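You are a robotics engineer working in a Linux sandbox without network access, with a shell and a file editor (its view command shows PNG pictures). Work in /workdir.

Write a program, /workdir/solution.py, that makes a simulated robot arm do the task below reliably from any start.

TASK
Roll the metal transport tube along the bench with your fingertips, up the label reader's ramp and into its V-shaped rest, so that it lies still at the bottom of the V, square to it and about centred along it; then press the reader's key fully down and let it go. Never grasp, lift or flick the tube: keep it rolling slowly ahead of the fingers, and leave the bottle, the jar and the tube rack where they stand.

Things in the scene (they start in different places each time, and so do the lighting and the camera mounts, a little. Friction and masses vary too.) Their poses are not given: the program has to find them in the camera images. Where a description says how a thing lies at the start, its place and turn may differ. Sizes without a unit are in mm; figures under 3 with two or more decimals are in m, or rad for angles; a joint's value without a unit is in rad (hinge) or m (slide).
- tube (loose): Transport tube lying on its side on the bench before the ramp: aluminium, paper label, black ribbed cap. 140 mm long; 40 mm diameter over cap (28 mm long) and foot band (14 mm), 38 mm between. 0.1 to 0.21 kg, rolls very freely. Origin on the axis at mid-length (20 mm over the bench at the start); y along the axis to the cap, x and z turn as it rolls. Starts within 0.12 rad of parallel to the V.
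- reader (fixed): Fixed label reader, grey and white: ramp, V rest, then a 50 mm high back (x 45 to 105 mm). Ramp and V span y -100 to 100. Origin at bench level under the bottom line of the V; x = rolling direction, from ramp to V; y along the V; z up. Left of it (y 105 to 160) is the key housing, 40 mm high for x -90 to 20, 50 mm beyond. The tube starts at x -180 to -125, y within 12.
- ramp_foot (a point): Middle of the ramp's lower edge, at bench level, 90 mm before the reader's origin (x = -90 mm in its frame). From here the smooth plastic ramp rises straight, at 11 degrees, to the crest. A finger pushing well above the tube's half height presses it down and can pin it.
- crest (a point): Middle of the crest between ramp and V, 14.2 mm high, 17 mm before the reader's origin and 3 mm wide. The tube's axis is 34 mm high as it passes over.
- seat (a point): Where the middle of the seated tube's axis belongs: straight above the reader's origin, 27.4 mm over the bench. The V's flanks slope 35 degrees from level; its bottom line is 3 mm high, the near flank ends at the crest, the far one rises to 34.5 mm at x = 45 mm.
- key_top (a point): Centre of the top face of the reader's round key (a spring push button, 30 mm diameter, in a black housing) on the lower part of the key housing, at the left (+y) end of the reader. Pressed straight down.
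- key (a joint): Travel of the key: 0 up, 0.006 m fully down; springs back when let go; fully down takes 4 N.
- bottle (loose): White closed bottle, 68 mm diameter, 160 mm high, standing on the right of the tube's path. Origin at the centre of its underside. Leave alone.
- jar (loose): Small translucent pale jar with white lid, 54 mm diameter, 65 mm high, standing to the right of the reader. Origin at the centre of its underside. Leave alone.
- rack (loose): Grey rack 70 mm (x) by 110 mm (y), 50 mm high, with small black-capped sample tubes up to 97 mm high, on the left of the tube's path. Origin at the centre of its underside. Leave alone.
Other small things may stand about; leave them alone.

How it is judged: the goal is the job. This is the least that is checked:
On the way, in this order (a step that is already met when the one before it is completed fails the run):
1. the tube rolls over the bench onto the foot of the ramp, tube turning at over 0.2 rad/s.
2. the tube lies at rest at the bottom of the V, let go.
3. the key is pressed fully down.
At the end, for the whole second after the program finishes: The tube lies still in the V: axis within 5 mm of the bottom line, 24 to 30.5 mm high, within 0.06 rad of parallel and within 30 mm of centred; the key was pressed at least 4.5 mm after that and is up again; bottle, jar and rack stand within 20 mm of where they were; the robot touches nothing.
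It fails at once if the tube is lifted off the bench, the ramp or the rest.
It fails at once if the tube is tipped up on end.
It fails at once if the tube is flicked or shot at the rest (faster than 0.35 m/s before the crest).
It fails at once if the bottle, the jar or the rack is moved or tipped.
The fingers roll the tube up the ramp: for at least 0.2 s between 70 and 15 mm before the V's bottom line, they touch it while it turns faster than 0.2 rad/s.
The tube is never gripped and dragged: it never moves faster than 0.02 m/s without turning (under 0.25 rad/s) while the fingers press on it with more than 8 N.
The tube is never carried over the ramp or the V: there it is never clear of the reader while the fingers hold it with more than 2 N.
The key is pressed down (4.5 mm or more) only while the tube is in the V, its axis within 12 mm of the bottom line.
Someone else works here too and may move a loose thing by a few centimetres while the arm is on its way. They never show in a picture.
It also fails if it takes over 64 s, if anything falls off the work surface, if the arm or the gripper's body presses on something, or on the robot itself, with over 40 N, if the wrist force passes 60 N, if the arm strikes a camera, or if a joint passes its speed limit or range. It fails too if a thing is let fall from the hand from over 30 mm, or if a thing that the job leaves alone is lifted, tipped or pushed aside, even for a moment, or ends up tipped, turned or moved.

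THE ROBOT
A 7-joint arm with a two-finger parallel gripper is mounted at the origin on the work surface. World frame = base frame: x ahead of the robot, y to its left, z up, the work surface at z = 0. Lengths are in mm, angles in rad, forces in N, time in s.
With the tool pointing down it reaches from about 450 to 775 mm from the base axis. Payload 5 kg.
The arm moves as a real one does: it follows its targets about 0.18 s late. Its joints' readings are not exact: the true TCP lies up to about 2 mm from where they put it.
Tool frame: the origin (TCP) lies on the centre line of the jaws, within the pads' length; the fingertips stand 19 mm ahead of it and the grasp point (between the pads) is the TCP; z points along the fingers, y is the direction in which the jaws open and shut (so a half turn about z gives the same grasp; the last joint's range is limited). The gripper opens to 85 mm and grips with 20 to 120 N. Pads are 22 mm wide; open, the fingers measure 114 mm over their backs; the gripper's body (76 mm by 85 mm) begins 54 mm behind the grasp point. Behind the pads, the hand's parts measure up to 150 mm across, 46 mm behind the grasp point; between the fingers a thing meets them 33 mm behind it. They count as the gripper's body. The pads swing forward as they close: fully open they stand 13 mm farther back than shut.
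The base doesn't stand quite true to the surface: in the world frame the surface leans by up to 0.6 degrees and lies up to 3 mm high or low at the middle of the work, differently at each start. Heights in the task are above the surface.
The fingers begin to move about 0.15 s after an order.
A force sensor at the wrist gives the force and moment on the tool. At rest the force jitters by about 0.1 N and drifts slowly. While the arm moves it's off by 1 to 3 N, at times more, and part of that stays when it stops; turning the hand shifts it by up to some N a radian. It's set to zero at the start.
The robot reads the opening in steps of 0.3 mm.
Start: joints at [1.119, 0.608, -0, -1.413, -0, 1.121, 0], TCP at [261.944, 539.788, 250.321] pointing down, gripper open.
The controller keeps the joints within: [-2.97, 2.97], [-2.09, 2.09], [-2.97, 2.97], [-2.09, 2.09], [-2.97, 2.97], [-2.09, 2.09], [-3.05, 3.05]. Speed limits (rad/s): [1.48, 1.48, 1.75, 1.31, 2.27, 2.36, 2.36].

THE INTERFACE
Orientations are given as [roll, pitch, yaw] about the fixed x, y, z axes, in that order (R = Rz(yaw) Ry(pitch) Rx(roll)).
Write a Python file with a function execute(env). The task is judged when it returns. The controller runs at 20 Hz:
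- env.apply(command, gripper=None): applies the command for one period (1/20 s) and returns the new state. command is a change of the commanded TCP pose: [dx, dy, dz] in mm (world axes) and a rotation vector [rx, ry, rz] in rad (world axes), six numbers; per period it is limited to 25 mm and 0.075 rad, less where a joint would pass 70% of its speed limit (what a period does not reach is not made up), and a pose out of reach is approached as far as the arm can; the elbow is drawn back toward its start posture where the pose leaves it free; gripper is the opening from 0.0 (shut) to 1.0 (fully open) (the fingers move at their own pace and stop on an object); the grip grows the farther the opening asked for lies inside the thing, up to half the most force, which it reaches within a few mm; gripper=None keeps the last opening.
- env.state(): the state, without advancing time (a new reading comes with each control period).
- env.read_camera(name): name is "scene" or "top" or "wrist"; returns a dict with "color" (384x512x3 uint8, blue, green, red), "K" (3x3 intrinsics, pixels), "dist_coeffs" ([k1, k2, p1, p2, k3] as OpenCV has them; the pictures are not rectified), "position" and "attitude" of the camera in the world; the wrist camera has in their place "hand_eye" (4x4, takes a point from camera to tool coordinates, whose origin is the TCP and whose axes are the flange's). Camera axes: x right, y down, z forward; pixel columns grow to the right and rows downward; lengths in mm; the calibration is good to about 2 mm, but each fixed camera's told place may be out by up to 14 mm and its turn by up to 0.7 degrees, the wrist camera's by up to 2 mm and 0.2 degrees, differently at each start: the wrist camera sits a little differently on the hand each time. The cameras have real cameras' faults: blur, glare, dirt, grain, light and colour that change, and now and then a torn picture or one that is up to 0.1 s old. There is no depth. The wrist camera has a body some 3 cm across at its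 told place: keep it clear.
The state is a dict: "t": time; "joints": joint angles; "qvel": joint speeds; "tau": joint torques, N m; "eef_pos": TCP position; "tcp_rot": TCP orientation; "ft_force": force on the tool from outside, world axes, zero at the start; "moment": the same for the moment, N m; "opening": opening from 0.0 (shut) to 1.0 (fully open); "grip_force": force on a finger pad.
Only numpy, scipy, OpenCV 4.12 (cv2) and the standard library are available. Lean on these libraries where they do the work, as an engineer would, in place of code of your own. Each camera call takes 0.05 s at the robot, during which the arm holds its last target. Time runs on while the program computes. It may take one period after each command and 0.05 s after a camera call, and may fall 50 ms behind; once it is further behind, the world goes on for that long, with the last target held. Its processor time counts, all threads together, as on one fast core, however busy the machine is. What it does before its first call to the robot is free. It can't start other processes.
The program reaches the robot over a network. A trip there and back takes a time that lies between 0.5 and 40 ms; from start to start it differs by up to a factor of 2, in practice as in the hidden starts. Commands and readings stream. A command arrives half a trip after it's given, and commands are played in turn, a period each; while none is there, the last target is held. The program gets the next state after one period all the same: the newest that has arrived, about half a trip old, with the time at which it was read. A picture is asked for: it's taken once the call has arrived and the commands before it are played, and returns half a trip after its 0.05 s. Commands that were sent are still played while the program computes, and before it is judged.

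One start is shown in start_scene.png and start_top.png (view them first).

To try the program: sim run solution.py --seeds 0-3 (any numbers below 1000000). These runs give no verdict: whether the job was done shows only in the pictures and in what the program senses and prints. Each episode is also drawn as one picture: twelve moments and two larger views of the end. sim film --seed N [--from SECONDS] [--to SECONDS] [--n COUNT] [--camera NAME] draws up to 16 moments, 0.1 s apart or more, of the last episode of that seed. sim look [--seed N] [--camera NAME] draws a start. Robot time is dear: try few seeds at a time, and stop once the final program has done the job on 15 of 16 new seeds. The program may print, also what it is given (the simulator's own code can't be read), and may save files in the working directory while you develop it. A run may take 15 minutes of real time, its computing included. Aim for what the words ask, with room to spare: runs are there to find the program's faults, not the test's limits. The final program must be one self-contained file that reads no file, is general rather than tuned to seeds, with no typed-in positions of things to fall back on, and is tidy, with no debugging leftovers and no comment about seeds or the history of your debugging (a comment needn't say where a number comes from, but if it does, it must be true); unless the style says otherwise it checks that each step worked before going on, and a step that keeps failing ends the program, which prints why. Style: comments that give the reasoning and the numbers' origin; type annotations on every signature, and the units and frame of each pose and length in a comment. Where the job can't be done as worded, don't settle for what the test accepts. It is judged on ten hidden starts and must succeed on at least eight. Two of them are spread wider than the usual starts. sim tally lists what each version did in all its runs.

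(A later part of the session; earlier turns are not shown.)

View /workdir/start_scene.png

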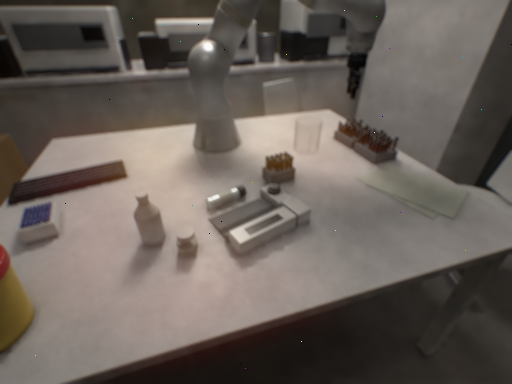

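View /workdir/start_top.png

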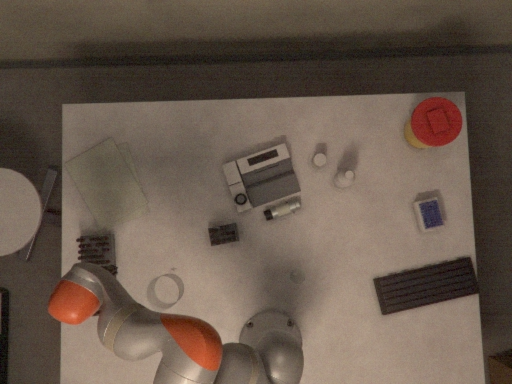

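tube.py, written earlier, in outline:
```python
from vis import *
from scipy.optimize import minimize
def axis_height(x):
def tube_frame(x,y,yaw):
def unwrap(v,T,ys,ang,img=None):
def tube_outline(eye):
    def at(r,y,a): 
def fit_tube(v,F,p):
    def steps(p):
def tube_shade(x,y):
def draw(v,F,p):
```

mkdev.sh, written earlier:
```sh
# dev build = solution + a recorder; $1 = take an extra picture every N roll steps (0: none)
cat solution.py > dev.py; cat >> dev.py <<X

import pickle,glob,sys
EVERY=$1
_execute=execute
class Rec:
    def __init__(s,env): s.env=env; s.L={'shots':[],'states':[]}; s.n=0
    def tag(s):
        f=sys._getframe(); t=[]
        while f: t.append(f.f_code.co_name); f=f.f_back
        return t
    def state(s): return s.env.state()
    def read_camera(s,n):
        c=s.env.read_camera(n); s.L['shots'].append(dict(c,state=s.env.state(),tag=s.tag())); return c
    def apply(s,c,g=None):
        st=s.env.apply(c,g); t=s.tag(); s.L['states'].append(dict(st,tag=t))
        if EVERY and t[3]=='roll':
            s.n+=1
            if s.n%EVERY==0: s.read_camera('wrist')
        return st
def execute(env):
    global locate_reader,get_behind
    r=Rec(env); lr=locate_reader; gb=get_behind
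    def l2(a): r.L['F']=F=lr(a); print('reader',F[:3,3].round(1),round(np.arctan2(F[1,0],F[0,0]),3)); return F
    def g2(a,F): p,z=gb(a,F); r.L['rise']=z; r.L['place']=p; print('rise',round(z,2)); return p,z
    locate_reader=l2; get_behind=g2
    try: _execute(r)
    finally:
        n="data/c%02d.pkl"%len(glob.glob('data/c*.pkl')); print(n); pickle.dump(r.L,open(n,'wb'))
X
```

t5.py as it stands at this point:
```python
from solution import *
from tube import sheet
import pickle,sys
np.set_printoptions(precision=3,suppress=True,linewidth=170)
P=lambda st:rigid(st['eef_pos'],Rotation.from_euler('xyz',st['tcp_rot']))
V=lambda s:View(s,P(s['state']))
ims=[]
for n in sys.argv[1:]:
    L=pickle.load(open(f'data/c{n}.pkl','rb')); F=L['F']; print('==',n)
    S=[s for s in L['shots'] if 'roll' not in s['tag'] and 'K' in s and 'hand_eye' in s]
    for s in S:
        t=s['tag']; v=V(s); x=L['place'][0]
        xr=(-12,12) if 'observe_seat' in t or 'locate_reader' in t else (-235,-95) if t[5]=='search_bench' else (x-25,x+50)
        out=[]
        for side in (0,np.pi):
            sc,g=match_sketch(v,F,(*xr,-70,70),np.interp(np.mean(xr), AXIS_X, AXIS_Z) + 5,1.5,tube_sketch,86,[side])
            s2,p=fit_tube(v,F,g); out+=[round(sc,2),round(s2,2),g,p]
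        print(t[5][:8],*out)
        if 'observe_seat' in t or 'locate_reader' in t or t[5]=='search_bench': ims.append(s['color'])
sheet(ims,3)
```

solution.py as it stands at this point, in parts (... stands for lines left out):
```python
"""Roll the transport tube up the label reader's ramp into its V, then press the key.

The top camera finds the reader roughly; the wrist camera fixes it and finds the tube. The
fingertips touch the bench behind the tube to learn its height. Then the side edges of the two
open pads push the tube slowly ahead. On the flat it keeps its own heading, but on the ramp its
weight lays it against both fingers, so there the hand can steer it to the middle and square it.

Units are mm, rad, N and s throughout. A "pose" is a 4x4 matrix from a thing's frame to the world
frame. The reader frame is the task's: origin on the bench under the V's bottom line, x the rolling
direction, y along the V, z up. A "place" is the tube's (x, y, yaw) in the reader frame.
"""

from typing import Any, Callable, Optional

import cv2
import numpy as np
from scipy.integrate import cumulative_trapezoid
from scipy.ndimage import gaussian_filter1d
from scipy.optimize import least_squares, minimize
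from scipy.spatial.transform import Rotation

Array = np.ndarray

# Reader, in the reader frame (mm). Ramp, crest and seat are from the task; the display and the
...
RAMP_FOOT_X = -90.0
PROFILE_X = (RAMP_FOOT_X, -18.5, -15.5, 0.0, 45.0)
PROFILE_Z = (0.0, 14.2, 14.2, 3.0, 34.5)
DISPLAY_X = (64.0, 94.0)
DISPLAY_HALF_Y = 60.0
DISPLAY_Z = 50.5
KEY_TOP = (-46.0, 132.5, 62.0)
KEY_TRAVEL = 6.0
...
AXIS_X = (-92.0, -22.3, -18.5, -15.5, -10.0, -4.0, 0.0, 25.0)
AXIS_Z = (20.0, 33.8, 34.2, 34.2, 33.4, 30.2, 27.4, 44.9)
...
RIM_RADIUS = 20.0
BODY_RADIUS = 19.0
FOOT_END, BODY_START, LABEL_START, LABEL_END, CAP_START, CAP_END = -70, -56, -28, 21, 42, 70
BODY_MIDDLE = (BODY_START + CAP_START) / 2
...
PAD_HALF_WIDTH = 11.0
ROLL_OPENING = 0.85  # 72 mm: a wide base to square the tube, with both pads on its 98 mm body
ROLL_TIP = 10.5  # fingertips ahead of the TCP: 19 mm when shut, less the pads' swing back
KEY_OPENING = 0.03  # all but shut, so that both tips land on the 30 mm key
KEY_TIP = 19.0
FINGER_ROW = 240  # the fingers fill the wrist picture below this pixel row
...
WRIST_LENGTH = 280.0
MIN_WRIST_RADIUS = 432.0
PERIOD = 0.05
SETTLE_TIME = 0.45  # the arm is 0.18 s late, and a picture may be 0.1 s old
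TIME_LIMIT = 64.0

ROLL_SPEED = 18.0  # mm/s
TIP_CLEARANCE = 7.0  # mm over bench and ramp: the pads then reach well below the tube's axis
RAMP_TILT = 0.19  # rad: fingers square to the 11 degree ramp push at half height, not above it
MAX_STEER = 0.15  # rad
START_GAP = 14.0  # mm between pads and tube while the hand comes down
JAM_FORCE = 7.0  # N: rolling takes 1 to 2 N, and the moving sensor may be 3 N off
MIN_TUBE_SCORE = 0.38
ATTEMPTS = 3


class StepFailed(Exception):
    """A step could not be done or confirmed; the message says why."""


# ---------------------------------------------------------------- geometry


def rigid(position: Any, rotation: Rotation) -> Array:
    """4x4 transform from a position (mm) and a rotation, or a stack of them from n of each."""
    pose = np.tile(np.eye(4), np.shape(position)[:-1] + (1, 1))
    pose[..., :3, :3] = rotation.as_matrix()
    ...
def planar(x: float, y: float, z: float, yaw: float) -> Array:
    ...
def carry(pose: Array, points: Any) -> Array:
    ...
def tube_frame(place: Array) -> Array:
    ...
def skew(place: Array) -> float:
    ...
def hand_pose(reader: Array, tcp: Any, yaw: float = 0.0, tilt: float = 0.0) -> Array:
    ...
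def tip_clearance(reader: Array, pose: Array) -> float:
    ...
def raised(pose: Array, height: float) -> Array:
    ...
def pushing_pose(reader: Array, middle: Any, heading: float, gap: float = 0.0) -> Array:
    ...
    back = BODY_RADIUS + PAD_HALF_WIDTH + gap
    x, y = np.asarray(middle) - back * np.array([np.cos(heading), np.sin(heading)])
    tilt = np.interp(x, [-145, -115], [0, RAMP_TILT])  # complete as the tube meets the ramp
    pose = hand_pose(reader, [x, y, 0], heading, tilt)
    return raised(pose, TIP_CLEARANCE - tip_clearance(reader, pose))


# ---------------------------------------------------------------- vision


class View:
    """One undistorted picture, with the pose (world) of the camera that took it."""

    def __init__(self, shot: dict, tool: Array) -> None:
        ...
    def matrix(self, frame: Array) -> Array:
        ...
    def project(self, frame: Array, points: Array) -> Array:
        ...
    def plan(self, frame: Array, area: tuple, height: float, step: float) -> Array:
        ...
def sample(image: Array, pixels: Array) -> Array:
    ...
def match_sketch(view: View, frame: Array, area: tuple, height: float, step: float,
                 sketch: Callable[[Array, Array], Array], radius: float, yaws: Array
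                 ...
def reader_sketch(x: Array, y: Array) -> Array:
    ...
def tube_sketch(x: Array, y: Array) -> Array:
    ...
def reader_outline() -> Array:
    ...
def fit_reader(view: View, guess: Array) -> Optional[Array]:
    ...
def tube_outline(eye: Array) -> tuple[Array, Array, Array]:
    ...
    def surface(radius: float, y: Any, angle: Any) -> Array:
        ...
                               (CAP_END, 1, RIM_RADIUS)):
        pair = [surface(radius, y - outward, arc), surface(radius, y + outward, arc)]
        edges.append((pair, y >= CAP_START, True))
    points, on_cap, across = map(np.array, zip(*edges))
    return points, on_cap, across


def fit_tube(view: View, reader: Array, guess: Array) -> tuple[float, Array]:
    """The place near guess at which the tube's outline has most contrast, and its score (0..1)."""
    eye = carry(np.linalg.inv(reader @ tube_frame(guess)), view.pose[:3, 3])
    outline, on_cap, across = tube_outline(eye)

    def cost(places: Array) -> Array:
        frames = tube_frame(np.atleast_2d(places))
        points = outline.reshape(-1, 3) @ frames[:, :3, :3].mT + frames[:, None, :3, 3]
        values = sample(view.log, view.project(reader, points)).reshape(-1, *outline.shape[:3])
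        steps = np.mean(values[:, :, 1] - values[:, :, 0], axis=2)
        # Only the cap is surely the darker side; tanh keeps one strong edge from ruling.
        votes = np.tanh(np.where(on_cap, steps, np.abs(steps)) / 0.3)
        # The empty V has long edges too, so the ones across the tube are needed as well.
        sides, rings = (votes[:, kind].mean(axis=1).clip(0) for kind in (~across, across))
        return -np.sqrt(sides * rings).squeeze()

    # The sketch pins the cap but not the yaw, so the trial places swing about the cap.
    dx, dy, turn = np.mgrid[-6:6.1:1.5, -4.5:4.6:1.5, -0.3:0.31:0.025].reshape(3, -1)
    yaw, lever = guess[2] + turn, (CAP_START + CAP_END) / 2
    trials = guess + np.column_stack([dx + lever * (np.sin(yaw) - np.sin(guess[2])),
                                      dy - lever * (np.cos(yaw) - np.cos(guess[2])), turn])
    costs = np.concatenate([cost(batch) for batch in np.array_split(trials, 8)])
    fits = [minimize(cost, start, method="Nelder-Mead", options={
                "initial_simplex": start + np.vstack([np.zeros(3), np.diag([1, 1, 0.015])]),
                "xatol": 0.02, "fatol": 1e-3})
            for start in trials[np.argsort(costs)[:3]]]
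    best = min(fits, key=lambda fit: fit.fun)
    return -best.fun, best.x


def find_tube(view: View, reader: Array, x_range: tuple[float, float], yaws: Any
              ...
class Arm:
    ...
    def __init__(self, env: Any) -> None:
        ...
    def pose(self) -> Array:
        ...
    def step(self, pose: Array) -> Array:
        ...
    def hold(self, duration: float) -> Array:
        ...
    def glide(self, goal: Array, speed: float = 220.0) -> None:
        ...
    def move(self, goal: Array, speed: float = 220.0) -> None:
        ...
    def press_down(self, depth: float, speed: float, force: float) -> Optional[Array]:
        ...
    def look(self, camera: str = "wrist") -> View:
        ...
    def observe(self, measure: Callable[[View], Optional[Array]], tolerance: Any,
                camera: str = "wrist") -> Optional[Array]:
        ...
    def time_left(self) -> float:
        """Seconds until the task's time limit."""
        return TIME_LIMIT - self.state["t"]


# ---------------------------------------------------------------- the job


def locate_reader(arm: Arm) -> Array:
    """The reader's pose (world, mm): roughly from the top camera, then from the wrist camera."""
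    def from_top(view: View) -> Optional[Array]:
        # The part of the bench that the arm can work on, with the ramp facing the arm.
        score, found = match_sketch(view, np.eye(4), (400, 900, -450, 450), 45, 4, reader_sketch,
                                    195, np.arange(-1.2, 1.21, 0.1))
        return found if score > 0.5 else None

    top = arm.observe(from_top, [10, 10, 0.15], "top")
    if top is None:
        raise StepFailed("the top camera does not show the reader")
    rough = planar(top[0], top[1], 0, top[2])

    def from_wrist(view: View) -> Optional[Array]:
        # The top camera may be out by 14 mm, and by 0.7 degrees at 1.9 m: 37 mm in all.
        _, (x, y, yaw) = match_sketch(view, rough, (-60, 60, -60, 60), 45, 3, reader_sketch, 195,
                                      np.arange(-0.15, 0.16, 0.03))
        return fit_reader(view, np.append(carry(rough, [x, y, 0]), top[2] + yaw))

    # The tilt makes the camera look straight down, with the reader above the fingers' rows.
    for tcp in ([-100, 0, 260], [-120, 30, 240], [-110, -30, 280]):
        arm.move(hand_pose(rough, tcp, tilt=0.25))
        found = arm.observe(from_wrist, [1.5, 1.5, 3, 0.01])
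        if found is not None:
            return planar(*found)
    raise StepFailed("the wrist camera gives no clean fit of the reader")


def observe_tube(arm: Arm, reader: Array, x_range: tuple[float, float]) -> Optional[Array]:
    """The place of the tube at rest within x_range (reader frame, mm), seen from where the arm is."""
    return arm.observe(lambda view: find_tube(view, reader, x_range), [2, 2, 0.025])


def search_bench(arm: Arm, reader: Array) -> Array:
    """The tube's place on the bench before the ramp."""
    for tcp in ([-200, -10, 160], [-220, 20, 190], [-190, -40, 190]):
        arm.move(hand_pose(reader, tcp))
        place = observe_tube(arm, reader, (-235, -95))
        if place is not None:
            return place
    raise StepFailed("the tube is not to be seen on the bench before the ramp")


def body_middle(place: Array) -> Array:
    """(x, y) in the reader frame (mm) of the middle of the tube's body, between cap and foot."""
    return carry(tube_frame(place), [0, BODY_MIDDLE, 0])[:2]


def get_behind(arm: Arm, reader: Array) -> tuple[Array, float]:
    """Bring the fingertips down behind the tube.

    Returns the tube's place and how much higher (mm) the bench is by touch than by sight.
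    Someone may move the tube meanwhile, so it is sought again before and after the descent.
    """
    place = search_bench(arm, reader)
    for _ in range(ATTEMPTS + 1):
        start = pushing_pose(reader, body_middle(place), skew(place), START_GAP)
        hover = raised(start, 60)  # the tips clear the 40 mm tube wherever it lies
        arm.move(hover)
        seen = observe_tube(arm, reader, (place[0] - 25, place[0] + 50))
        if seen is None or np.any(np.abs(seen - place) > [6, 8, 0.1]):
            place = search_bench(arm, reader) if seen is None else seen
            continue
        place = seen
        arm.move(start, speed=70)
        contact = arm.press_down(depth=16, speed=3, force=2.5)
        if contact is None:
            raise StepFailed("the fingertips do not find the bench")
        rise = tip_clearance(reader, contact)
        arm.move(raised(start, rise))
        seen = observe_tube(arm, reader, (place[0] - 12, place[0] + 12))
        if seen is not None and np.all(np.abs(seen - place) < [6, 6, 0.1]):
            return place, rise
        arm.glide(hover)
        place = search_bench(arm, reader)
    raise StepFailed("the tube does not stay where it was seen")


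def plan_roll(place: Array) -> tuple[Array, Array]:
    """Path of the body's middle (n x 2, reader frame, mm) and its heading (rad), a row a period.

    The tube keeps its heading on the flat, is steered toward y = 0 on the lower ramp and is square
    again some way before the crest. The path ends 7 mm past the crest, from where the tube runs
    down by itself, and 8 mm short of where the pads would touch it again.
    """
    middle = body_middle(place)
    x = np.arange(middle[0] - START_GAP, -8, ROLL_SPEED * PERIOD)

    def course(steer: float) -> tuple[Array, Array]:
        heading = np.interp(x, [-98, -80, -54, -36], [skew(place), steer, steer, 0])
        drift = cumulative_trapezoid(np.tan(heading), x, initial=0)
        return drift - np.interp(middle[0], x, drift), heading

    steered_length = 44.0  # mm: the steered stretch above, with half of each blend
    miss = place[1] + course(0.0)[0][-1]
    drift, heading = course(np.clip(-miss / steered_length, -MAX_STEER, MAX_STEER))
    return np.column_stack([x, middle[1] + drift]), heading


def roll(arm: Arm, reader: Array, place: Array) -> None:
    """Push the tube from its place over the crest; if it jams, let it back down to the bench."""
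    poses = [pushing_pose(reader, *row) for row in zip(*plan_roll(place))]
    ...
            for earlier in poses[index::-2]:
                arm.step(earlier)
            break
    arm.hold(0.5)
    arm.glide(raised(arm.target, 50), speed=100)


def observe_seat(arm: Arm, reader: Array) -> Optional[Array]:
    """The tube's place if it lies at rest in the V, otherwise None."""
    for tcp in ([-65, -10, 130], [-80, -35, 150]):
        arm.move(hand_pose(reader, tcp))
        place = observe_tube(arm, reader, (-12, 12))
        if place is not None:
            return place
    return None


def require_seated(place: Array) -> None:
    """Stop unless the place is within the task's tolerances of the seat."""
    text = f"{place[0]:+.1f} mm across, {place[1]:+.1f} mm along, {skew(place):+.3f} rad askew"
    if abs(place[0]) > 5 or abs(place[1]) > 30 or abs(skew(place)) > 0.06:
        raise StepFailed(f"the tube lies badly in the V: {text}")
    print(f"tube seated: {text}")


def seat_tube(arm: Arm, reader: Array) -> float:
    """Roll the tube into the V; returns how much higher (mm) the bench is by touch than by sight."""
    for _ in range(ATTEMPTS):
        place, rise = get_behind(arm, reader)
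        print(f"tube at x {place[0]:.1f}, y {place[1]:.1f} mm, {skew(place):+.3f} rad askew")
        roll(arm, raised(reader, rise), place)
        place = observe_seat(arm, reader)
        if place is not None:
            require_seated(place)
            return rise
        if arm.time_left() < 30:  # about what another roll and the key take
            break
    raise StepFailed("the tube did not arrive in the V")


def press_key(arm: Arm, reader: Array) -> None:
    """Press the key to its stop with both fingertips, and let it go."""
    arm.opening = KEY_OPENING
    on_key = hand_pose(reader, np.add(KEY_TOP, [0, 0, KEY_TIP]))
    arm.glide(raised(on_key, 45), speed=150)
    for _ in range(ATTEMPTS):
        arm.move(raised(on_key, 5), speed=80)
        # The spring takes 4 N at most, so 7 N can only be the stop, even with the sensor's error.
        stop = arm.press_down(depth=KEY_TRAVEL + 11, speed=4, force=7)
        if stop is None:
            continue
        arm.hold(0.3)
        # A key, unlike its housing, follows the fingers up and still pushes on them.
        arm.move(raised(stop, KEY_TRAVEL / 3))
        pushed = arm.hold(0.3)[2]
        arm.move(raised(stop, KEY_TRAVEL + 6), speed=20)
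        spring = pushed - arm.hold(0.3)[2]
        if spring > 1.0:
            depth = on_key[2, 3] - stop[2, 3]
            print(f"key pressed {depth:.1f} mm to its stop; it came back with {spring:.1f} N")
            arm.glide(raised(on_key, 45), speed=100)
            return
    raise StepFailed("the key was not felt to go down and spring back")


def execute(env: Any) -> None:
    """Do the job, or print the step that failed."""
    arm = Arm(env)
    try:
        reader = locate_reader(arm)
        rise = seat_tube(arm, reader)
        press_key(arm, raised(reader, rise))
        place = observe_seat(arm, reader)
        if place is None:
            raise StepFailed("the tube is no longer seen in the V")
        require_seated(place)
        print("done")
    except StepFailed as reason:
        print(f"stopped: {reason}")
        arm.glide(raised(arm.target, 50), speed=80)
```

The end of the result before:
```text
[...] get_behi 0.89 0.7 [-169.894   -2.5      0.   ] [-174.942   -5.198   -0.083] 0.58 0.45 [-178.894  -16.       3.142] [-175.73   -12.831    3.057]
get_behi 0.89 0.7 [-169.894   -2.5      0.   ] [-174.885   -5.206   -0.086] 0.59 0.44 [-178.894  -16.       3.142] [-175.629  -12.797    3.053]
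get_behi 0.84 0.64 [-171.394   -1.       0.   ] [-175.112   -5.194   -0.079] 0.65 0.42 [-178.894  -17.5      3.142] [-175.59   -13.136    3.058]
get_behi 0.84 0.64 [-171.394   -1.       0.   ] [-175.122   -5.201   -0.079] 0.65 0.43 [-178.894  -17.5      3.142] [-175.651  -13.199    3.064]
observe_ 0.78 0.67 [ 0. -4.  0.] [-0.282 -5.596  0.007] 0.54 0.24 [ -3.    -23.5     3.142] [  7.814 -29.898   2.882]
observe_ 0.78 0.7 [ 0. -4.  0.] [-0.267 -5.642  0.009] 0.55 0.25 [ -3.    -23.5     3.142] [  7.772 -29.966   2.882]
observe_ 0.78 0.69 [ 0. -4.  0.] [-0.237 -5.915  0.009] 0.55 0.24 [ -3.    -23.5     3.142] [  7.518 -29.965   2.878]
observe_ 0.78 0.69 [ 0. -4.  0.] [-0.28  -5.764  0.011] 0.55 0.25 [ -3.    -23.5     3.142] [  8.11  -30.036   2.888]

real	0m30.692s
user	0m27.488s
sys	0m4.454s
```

```bash
cd /workdir; python3 - <<'E'
s=open('solution.py').read()
def rep(a,b):
    global s
    assert s.count(a)==1,a
    s=s.replace(a,b)
def between(a,b,new):
    global s
    i=s.index(a); j=s.index(b,i); s=s[:i]+new+s[j:]
rep('''def fit_tube(view: View, reader: Array, guess: Array) -> tuple[float, Array]:
    """The place near guess at which the tube's outline has most contrast, and its score (0..1)."""
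''','''def fit_tube(view: View, reader: Array, guess: Array, spread: Any) -> Optional[Array]:
    """The place at which the tube's outline has most contrast; None if that is still too little.

    The search reaches spread = (x mm, y mm, yaw rad) to either side of the guessed place.
    """
''')
between('    # The sketch pins the cap but not','    yaw, lever =','''    # A guess pins the cap better than the yaw, so the trial places swing about the cap.
    axes = [np.arange(-reach, reach + step / 2, step)
            for reach, step in zip(spread, (1.5, 1.5, 0.025))]
    dx, dy, turn = np.reshape(np.meshgrid(*axes), (3, -1))
''')
rep("np.array_split(trials, 8)","np.array_split(trials, 20)")
between('    return -best.fun, best.x','# ------------------------------------------------------------','''    return best.x if -best.fun > MIN_TUBE_SCORE else None


def find_on_bench(view: View, reader: Array, x_range: tuple[float, float], yaws: Any
                  ) -> Optional[Array]:
    """The tube's place on the bench, where its black cap stands out; None if it is not seen.

    The cap is sought within x_range (reader frame, mm), the yaw within 0.3 rad of one of yaws.
    """
    height = RIM_RADIUS + 5  # its upper half is what shows
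    _, guess = match_sketch(view, reader, (*x_range, -70, 70), height, 1.5, tube_sketch, 86, yaws)
    return fit_tube(view, reader, guess, (6, 4.5, 0.3))


''')
between('def observe_tube','def body_middle','''def observe_bench(arm: Arm, reader: Array, x_range: tuple[float, float], yaws: Any
                  ) -> Optional[Array]:
    """The place of a tube at rest on the bench, as find_on_bench, seen from where the arm is."""
    return arm.observe(lambda view: find_on_bench(view, reader, x_range, yaws), TUBE_AGREEMENT)


def search_bench(arm: Arm, reader: Array) -> Array:
    """The tube's place on the bench before the ramp, with its cap at either end."""
    for tcp in ([-200, -10, 160], [-230, 20, 190], [-200, -40, 190]):
        arm.move(hand_pose(reader, tcp))
        place = observe_bench(arm, reader, (-235, -95), (0, np.pi))
        if place is not None:
            return place
    raise StepFailed("the tube is not to be seen on the bench before the ramp")


''')
rep("observe_tube(arm, reader, (place[0] - 25, place[0] + 50))","observe_bench(arm, reader, (place[0] - 25, place[0] + 25), [place[2]])")
rep("observe_tube(arm, reader, (place[0] - 12, place[0] + 12))","observe_bench(arm, reader, (place[0] - 12, place[0] + 12), [place[2]])")
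rep('MIN_TUBE_SCORE = 0.38\n','''MIN_TUBE_SCORE = 0.36  # in pictures a tube scored 0.47 or more, an empty V up to 0.3
TUBE_AGREEMENT = (2.0, 2.0, 0.03)  # mm, mm, rad between two pictures of a tube at rest
''')
rep("MAX_STEER = 0.15  # rad\n","CENTRED = 12.0  # mm off the V's middle within which the tube is not steered\nMAX_STEER = 0.12  # rad of skew that the V still takes out as the tube drops in\n")
between('def plan_roll','def roll(','''def plan_roll(place: Array) -> tuple[Array, Array]:
    """Path of the body's middle (n x 2, reader frame, mm) and the hand's yaw (rad), a row a period.

    On the flat the tube keeps its own heading. At the ramp's foot its leading end waits until both
    fingers bear, so it goes up on the hand's heading: square, unless it must be steered toward the
    middle. The path ends 7 mm past the crest, from where the tube runs down by itself, and 8 mm
    short of where the pads would touch it again.
    """
    middle = body_middle(place)
    x = np.arange(middle[0] - START_GAP, -8, ROLL_SPEED * PERIOD)
    on_flat = np.tan(skew(place)) * (np.minimum(x, RAMP_FOOT_X) - middle[0])
    miss = place[1] + on_flat[-1]
    steer = np.clip((miss - np.clip(miss, -CENTRED, CENTRED)) / RAMP_FOOT_X, -MAX_STEER, MAX_STEER)
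    on_ramp = np.tan(steer) * np.maximum(x - RAMP_FOOT_X, 0)
    yaw = np.interp(x, [-130, -104, -30, -10], [skew(place), steer, steer, 0])
    return np.column_stack([x, middle[1] + on_flat + on_ramp]), yaw


''')
rep("from scipy.integrate import cumulative_trapezoid\n","")
between('def observe_seat','def require_seated','''def observe_seat(arm: Arm, reader: Array, start: Array) -> Optional[Array]:
    """The tube's place if it lies at rest in the V, otherwise None.

    start, its place on the bench, tells which end the cap is at.
    """
    seat = np.array([0, 0, start[2] - skew(start)])
    for tcp in ([-65, -10, 130], [-80, -35, 150]):
        arm.move(hand_pose(reader, tcp))
        place = arm.observe(lambda view: fit_tube(view, reader, seat, (6, 42, 0.075)),
                            TUBE_AGREEMENT)
        if place is not None:
            return place
    return None


''')
between('def seat_tube','def press_key','''def seat_tube(arm: Arm, reader: Array) -> tuple[Array, float]:
    """Roll the tube into the V. Returns its place there, and the bench's rise as get_behind does."""
    for _ in range(ATTEMPTS):
        start, rise = get_behind(arm, reader)
        print(f"tube at x {start[0]:.1f}, y {start[1]:.1f} mm, {skew(start):+.3f} rad askew")
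        roll(arm, raised(reader, rise), start)
        place = observe_seat(arm, reader, start)
        if place is not None:
            require_seated(place)
            return place, rise
        if arm.time_left() < 26:  # about what another roll and the key take
            break
    raise StepFailed("the tube did not arrive in the V")


''')
rep('''            depth = on_key[2, 3] - stop[2, 3]
            print(f"key pressed {depth:.1f} mm to its stop; it came back with {spring:.1f} N")''','''            print(f"key pressed to its stop; it came back with {spring:.1f} N")''')
rep("        rise = seat_tube(arm, reader)","        place, rise = seat_tube(arm, reader)")
rep("        place = observe_seat(arm, reader)\n","        place = observe_seat(arm, reader, place)\n")
rep('''open pads push the tube slowly ahead. On the flat it keeps its own heading, but on the ramp its
weight lays it against both fingers, so there the hand can steer it to the middle and square it.''','''open pads push the tube slowly ahead, square it at the ramp's foot and take it over the crest. The
key is pressed by feel once the wrist camera has seen the tube at rest in the V.''')
open('solution.py','w').write(s)
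E
cat > t5.py <<'E'
import solution
from solution import *
import pickle,sys
np.set_printoptions(precision=3,suppress=True,linewidth=170)
P=lambda st:rigid(st['eef_pos'],Rotation.from_euler('xyz',st['tcp_rot']))
V=lambda s:View(s,P(s['state']))
SC=[]; _m=solution.minimize
def mm(*a,**k): r=_m(*a,**k); SC.append(-r.fun); return r
solution.minimize=mm
for n in sys.argv[1:]:
    L=pickle.load(open(f'data/c{n}.pkl','rb')); F=L['F']; print('==',n)
    S=[s for s in L['shots'] if 'roll' not in s['tag'] and 'hand_eye' in s]
    for s in S[::2]:
        t=s['tag']; v=V(s); x=L['place'][0]; SC.clear()
        if 'observe_seat' in t or 'locate_reader' in t: p=fit_tube(v,F,np.zeros(3),(6,42,.075))
        elif 'search_bench' in t: p=find_on_bench(v,F,(-235,-95),(0,np.pi))
        else: p=find_on_bench(v,F,(x-25,x+25),[L['place'][2]])
        print(round(s['state']['t'],1),[a for a in t if a in('locate_reader','observe_seat','search_bench','get_behind')][0],p,round(max(SC),2))
E
time python3 t5.py 00 01 02
python3 - <<'E'
s=open('/workdir/mkdev.sh').read()
s=s.replace("    finally:\n","    finally:\n        r.read_camera('top')\n")
open('/workdir/mkdev.sh','w').write(s)
E
```

```text
== 00
8.1 locate_reader None 0.2
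9.4 search_bench [-135.413    7.305    0.055] 0.5
10.7 get_behind [-135.487    7.338    0.061] 0.48
14.8 get_behind [-135.377    8.018    0.055] 0.48
26.1 observe_seat [ 0.225 12.36  -0.006] 0.61
35.9 observe_seat [ 0.471 12.031 -0.006] 0.6
== 01
6.1 locate_reader None 0.21
7.5 search_bench [-162.695   -4.183   -0.02 ] 0.62
8.9 get_behind [-162.673   -4.104   -0.026] 0.61
12.6 get_behind [-162.952   -3.198   -0.029] 0.5
25.6 observe_seat [ 0.824  6.566 -0.01 ] 0.6
35.5 observe_seat [ 0.93   6.292 -0.01 ] 0.64
== 02
8.3 locate_reader None 0.24
9.7 search_bench [-175.011   -4.864   -0.081] 0.69
11.0 get_behind [-174.994   -5.17    -0.084] 0.71
16.2 get_behind [-175.122   -5.232   -0.08 ] 0.64
29.9 observe_seat [-0.316 -5.608  0.008] 0.67
39.0 observe_seat [-0.228 -5.925  0.01 ] 0.69

real	0m8.786s
user	0m7.691s
sys	0m1.584s
```

```bash
cd /workdir; cat > an.py <<'E'
import solution
from solution import *
from tube import sheet
import pickle,sys
solution.MIN_TUBE_SCORE=0
np.set_printoptions(precision=3,suppress=True,linewidth=170)
P=lambda st:rigid(st['eef_pos'],Rotation.from_euler('xyz',st['tcp_rot']))
V=lambda s:View(s,P(s['state']))
ims=[]
for n in sys.argv[1:]:
    L=pickle.load(open(f'data/c{n}.pkl','rb')); F=L['F']; Fi=np.linalg.inv(F); prev=None; print('==',n, 'min q4 %.3f'%min(s['joints'][3] for s in L['states']))
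    rows=[]
    for s in L['shots']:
        if 'roll' not in s['tag']: continue
        v=V(s); H=Fi@P(s['state']); hy=np.arctan2(H[1,0],H[0,0]); c=H[:3,3]+29*H[:3,0]
        if c[0]<L['place'][0] or c[0]>-16: continue
        p=fit_tube(v,F,np.array([c[0]+1,c[1]+7,hy]),(6,9,.15))
        Y,A=np.meshgrid(np.arange(-25,18,.4),np.arange(-.7,1.5,.02))
        u=sample(v.grey,v.project(F@tube_frame(p),np.stack([19*np.sin(A),Y,19*np.cos(A)],-1))); u=cv2.GaussianBlur(u,(0,0),.8)-cv2.GaussianBlur(u,(0,0),3)
        rows.append((p,hy,u))
    mean=np.mean([r[2] for r in rows],0) if rows else 0
    for a,b in zip(rows,rows[1:]):
        _,m,_,(i,j)=cv2.minMaxLoc(cv2.matchTemplate(b[2]-mean,(a[2]-mean)[15:65,6:-6],cv2.TM_CCOEFF_NORMED))
        print(b[0],'hy %.3f moved %.1f rolled %.1f ncc %.2f'%(b[1],b[0][0]-a[0][0],(j-15)*.4,m))
    for s in (L['shots'][0],L['shots'][-1]):
        v=V(s); im=v.plan(F,(-320,160,-320,320),20,1.25); im=cv2.normalize(np.exp(im),None,0,255,cv2.NORM_MINMAX).astype(np.uint8); ims.append(im.T[::-1,::-1])
sheet(ims)
E
bash mkdev.sh 7; sim run dev.py --seeds 4-7; python3 an.py 03 04 05 06
```

View /workdir/m.png

```text
seed 4: ran (38.44 s, 0.77 s of it while the program computed)
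  peaks (forces smoothed over 0.04 s; joint_speed as a share of its limit): {'wrist_N': 11.95, 'joint_speed': 0.49}
  printed:
    reader [694.5 -87.8  -2.8] -0.291
    rise 5.32
    tube at x -147.3, y -5.3 mm, -0.074 rad askew
    tube seated: +0.2 mm across, -9.5 mm along, +0.012 rad askew
    key pressed to its stop; it came back with 3.0 N
    tube seated: +0.4 mm across, -9.9 mm along, +0.015 rad askew
    done
    data/c05.pkl
seed 5: ran (37.79 s, 0.94 s of it while the program computed)
  peaks (forces smoothed over 0.04 s; joint_speed as a share of its limit): {'wrist_N': 13.59, 'joint_speed': 0.5}
  printed:
    reader [603.5 -14.5  -5.8] -0.159
    rise 3.38
    tube at x -178.1, y -6.2 mm, -0.111 rad askew
    tube seated: -0.2 mm across, -8.8 mm along, +0.004 rad askew
    key pressed to its stop; it came back with 2.5 N
    tube seated: -0.2 mm across, -9.0 mm along, +0.005 rad askew
    done
    data/c04.pkl
seed 6: ran (35.73 s, 0.99 s of it while the program computed)
  peaks (forces smoothed over 0.04 s; joint_speed as a share of its limit): {'wrist_N': 15.01, 'joint_speed': 0.51}
  printed:
    reader [554.4 -41.9   1.4] -0.095
    rise 0.67
    tube at x -125.5, y 1.9 mm, -0.044 rad askew
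    tube seated: +1.0 mm across, +2.6 mm along, -0.006 rad askew
    key pressed to its stop; it came back with 3.2 N
    tube seated: +1.0 mm across, +2.4 mm along, -0.011 rad askew
    done
    data/c03.pkl
seed 7: ran (39.78 s, 0.97 s of it while the program computed)
  peaks (forces smoothed over 0.04 s; joint_speed as a share of its limit): {'wrist_N': 14.59, 'joint_speed': 0.49}
  printed:
    reader [661.6 -16.6  -2.4] -0.195
    rise 2.48
    tube at x -163.0, y 6.5 mm, +0.081 rad askew
    tube seated: +0.2 mm across, +15.7 mm along, +0.012 rad askew
    key pressed to its stop; it came back with 3.0 N
    tube seated: +0.3 mm across, +15.6 mm along, +0.008 rad askew
    done
    data/c06.pkl
seed 4 drawn, picture: /workdir/pics/film_13_4.png
seed 5 drawn, picture: /workdir/pics/film_13_5.png
seed 6 drawn, picture: /workdir/pics/film_13_6.png
seed 7 drawn, picture: /workdir/pics/film_13_7.png
4 run
== 03 min q4 -2.033
[-116.814    1.892   -0.052] hy -0.023 moved 7.5 rolled 6.4 ncc 0.40
[-110.271    1.735   -0.052] hy -0.012 moved 6.5 rolled 6.8 ncc 0.52
[-103.795    1.608   -0.042] hy -0.002 moved 6.5 rolled 8.0 ncc 0.52
[-97.386   1.45   -0.035] hy -0.000 moved 6.4 rolled 6.8 ncc 0.56
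[-92.269   1.115  -0.027] hy -0.000 moved 5.1 rolled 4.4 ncc 0.46
[-86.892   1.323  -0.01 ] hy 0.000 moved 5.4 rolled 2.4 ncc 0.46
[-80.615   1.365  -0.01 ] hy 0.000 moved 6.3 rolled 6.4 ncc 0.58
[-74.633   1.463  -0.007] hy 0.000 moved 6.0 rolled 6.8 ncc 0.57
[-68.719   1.569   0.   ] hy 0.000 moved 5.9 rolled 6.8 ncc 0.59
[-62.475   1.618   0.003] hy 0.000 moved 6.2 rolled 6.4 ncc 0.63
[-56.55    1.511  -0.001] hy -0.000 moved 5.9 rolled 6.8 ncc 0.63
[-49.933   1.504  -0.015] hy -0.000 moved 6.6 rolled 6.0 ncc 0.54
[-43.168   1.46   -0.009] hy -0.000 moved 6.8 rolled 6.0 ncc 0.58
[-36.885   1.427  -0.005] hy -0.000 moved 6.3 rolled 6.8 ncc 0.58
[-31.22    1.525   0.004] hy -0.000 moved 5.7 rolled 7.2 ncc 0.58
[-24.779   1.588   0.005] hy -0.000 moved 6.4 rolled 6.4 ncc 0.62
[-18.319   1.617   0.003] hy 0.000 moved 6.5 rolled 6.4 ncc 0.61
== 04 min q4 -2.038
[-162.85    -7.055   -0.122] hy -0.111 moved 6.4 rolled 6.4 ncc 0.49
[-156.547   -7.704   -0.121] hy -0.111 moved 6.3 rolled 6.4 ncc 0.54
[-150.355   -8.176   -0.12 ] hy -0.111 moved 6.2 rolled 6.4 ncc 0.68
[-143.632   -8.882   -0.12 ] hy -0.111 moved 6.7 rolled 6.4 ncc 0.66
[-137.969   -9.236   -0.107] hy -0.111 moved 5.7 rolled 7.2 ncc 0.60
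[-131.425   -9.857   -0.109] hy -0.111 moved 6.5 rolled 6.8 ncc 0.59
[-124.566  -10.476   -0.118] hy -0.090 moved 6.9 rolled 6.4 ncc 0.61
[-116.925  -11.094   -0.102] hy -0.053 moved 7.6 rolled 8.8 ncc 0.63
[-106.856  -11.465    0.047] hy -0.015 moved 10.1 rolled -2.4 ncc 0.15
[-104.522  -13.048   -0.026] hy 0.024 moved 2.3 rolled 11.6 ncc 0.23
[-98.967 -13.884   0.   ] hy 0.044 moved 5.6 rolled 6.0 ncc 0.63
[-91.431 -13.636  -0.028] hy 0.045 moved 7.5 rolled -2.4 ncc 0.44
[-88.052 -13.117   0.027] hy 0.045 moved 3.4 rolled 0.4 ncc 0.89
[-82.216 -12.825   0.032] hy 0.045 moved 5.8 rolled 4.8 ncc 0.85
[-76.515 -12.473   0.042] hy 0.045 moved 5.7 rolled 6.8 ncc 0.84
[-70.284 -12.076   0.042] hy 0.045 moved 6.2 rolled 6.4 ncc 0.91
[-64.105 -11.794   0.038] hy 0.045 moved 6.2 rolled 6.4 ncc 0.89
[-57.888 -11.648   0.025] hy 0.045 moved 6.2 rolled 6.0 ncc 0.88
[-51.932 -11.063   0.032] hy 0.045 moved 6.0 rolled 6.8 ncc 0.85
[-45.806 -10.618   0.038] hy 0.045 moved 6.1 rolled 6.8 ncc 0.92
[-39.634 -10.116   0.043] hy 0.045 moved 6.2 rolled 6.8 ncc 0.90
[-32.922  -9.823   0.038] hy 0.045 moved 6.7 rolled 6.4 ncc 0.87
[-25.828  -9.493   0.03 ] hy 0.036 moved 7.1 rolled 6.4 ncc 0.90
[-19.946  -9.392   0.055] hy 0.022 moved 5.9 rolled 8.0 ncc 0.80
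== 05 min q4 -1.808
[-139.53    -5.288   -0.096] hy -0.074 moved 6.5 rolled 6.4 ncc 0.79
[-133.005   -5.779   -0.093] hy -0.074 moved 6.5 rolled 6.8 ncc 0.76
[-126.783   -6.204   -0.087] hy -0.065 moved 6.2 rolled 6.8 ncc 0.79
[-119.182   -5.732   -0.086] hy -0.048 moved 7.6 rolled 7.6 ncc 0.71
[-112.405   -6.707   -0.087] hy -0.030 moved 6.8 rolled 6.4 ncc 0.71
[-104.296   -6.572   -0.088] hy -0.011 moved 8.1 rolled 8.0 ncc 0.72
[-98.633  -6.929  -0.066] hy -0.001 moved 5.7 rolled 7.2 ncc 0.69
[-93.113  -8.729  -0.057] hy -0.000 moved 5.5 rolled 4.4 ncc 0.59
[-87.621  -9.001  -0.032] hy -0.000 moved 5.5 rolled 1.6 ncc 0.66
[-81.891  -9.25   -0.021] hy -0.000 moved 5.7 rolled 7.2 ncc 0.74
[-75.831  -9.202  -0.022] hy -0.000 moved 6.1 rolled 6.4 ncc 0.84
[-69.57   -9.317  -0.024] hy -0.000 moved 6.3 rolled 6.4 ncc 0.81
[-63.657  -9.265  -0.014] hy -0.000 moved 5.9 rolled 6.8 ncc 0.79
[-57.113  -9.321  -0.037] hy -0.000 moved 6.5 rolled 6.0 ncc 0.74
[-51.548  -9.293  -0.018] hy -0.000 moved 5.6 rolled 6.8 ncc 0.73
[-45.145  -9.364  -0.019] hy -0.000 moved 6.4 rolled 6.8 ncc 0.83
[-38.721  -9.423  -0.025] hy -0.000 moved 6.4 rolled 6.4 ncc 0.85
[-32.381  -9.138   0.006] hy -0.000 moved 6.3 rolled 6.4 ncc 0.71
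[-26.385  -9.36   -0.002] hy -0.000 moved 6.0 rolled 6.8 ncc 0.82
[-20.039  -9.452  -0.016] hy -0.000 moved 6.3 rolled 6.4 ncc 0.84
== 06 min q4 -1.955
[-155.863    7.598    0.08 ] hy 0.081 moved 6.7 rolled 6.8 ncc 0.91
[-149.777    8.234    0.079] hy 0.081 moved 6.1 rolled 6.0 ncc 0.93
[-143.307    8.71     0.071] hy 0.081 moved 6.5 rolled 6.4 ncc 0.91
[-137.104    9.315    0.077] hy 0.081 moved 6.2 rolled 6.4 ncc 0.93
[-131.004    9.967    0.081] hy 0.077 moved 6.1 rolled 6.0 ncc 0.91
[-124.202   10.728    0.08 ] hy 0.057 moved 6.8 rolled 8.0 ncc 0.91
[-116.601   11.465    0.078] hy 0.036 moved 7.6 rolled 7.6 ncc 0.92
[-108.801   12.273    0.077] hy 0.016 moved 7.8 rolled 8.8 ncc 0.86
[-102.43    12.775    0.081] hy -0.002 moved 6.4 rolled 6.4 ncc 0.88
[-96.394  13.265   0.084] hy -0.005 moved 6.0 rolled 6.4 ncc 0.92
[-91.457  13.846   0.035] hy -0.005 moved 4.9 rolled 2.4 ncc 0.90
[-85.658  13.846   0.031] hy -0.004 moved 5.8 rolled 4.8 ncc 0.86
[-79.418  13.615   0.031] hy -0.005 moved 6.2 rolled 6.4 ncc 0.90
[-73.615  13.927   0.034] hy -0.005 moved 5.8 rolled 6.8 ncc 0.86
[-67.234  14.408   0.023] hy -0.005 moved 6.4 rolled 6.0 ncc 0.89
[-60.894  14.586   0.023] hy -0.005 moved 6.3 rolled 6.4 ncc 0.91
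[-55.343  14.231   0.042] hy -0.005 moved 5.6 rolled 6.8 ncc 0.84
[-48.809  14.728   0.027] hy -0.005 moved 6.5 rolled 6.4 ncc 0.85
[-42.916  14.845   0.039] hy -0.005 moved 5.9 rolled 6.8 ncc 0.86
[-36.238  15.189   0.028] hy -0.005 moved 6.7 rolled 6.4 ncc 0.85
[-29.99   15.368   0.023] hy -0.004 moved 6.2 rolled 6.4 ncc 0.86
[-23.589  15.73    0.025] hy -0.003 moved 6.4 rolled 6.4 ncc 0.81
[-15.884  14.779   0.   ] hy -0.001 moved 7.7 rolled 5.2 ncc 0.64
```

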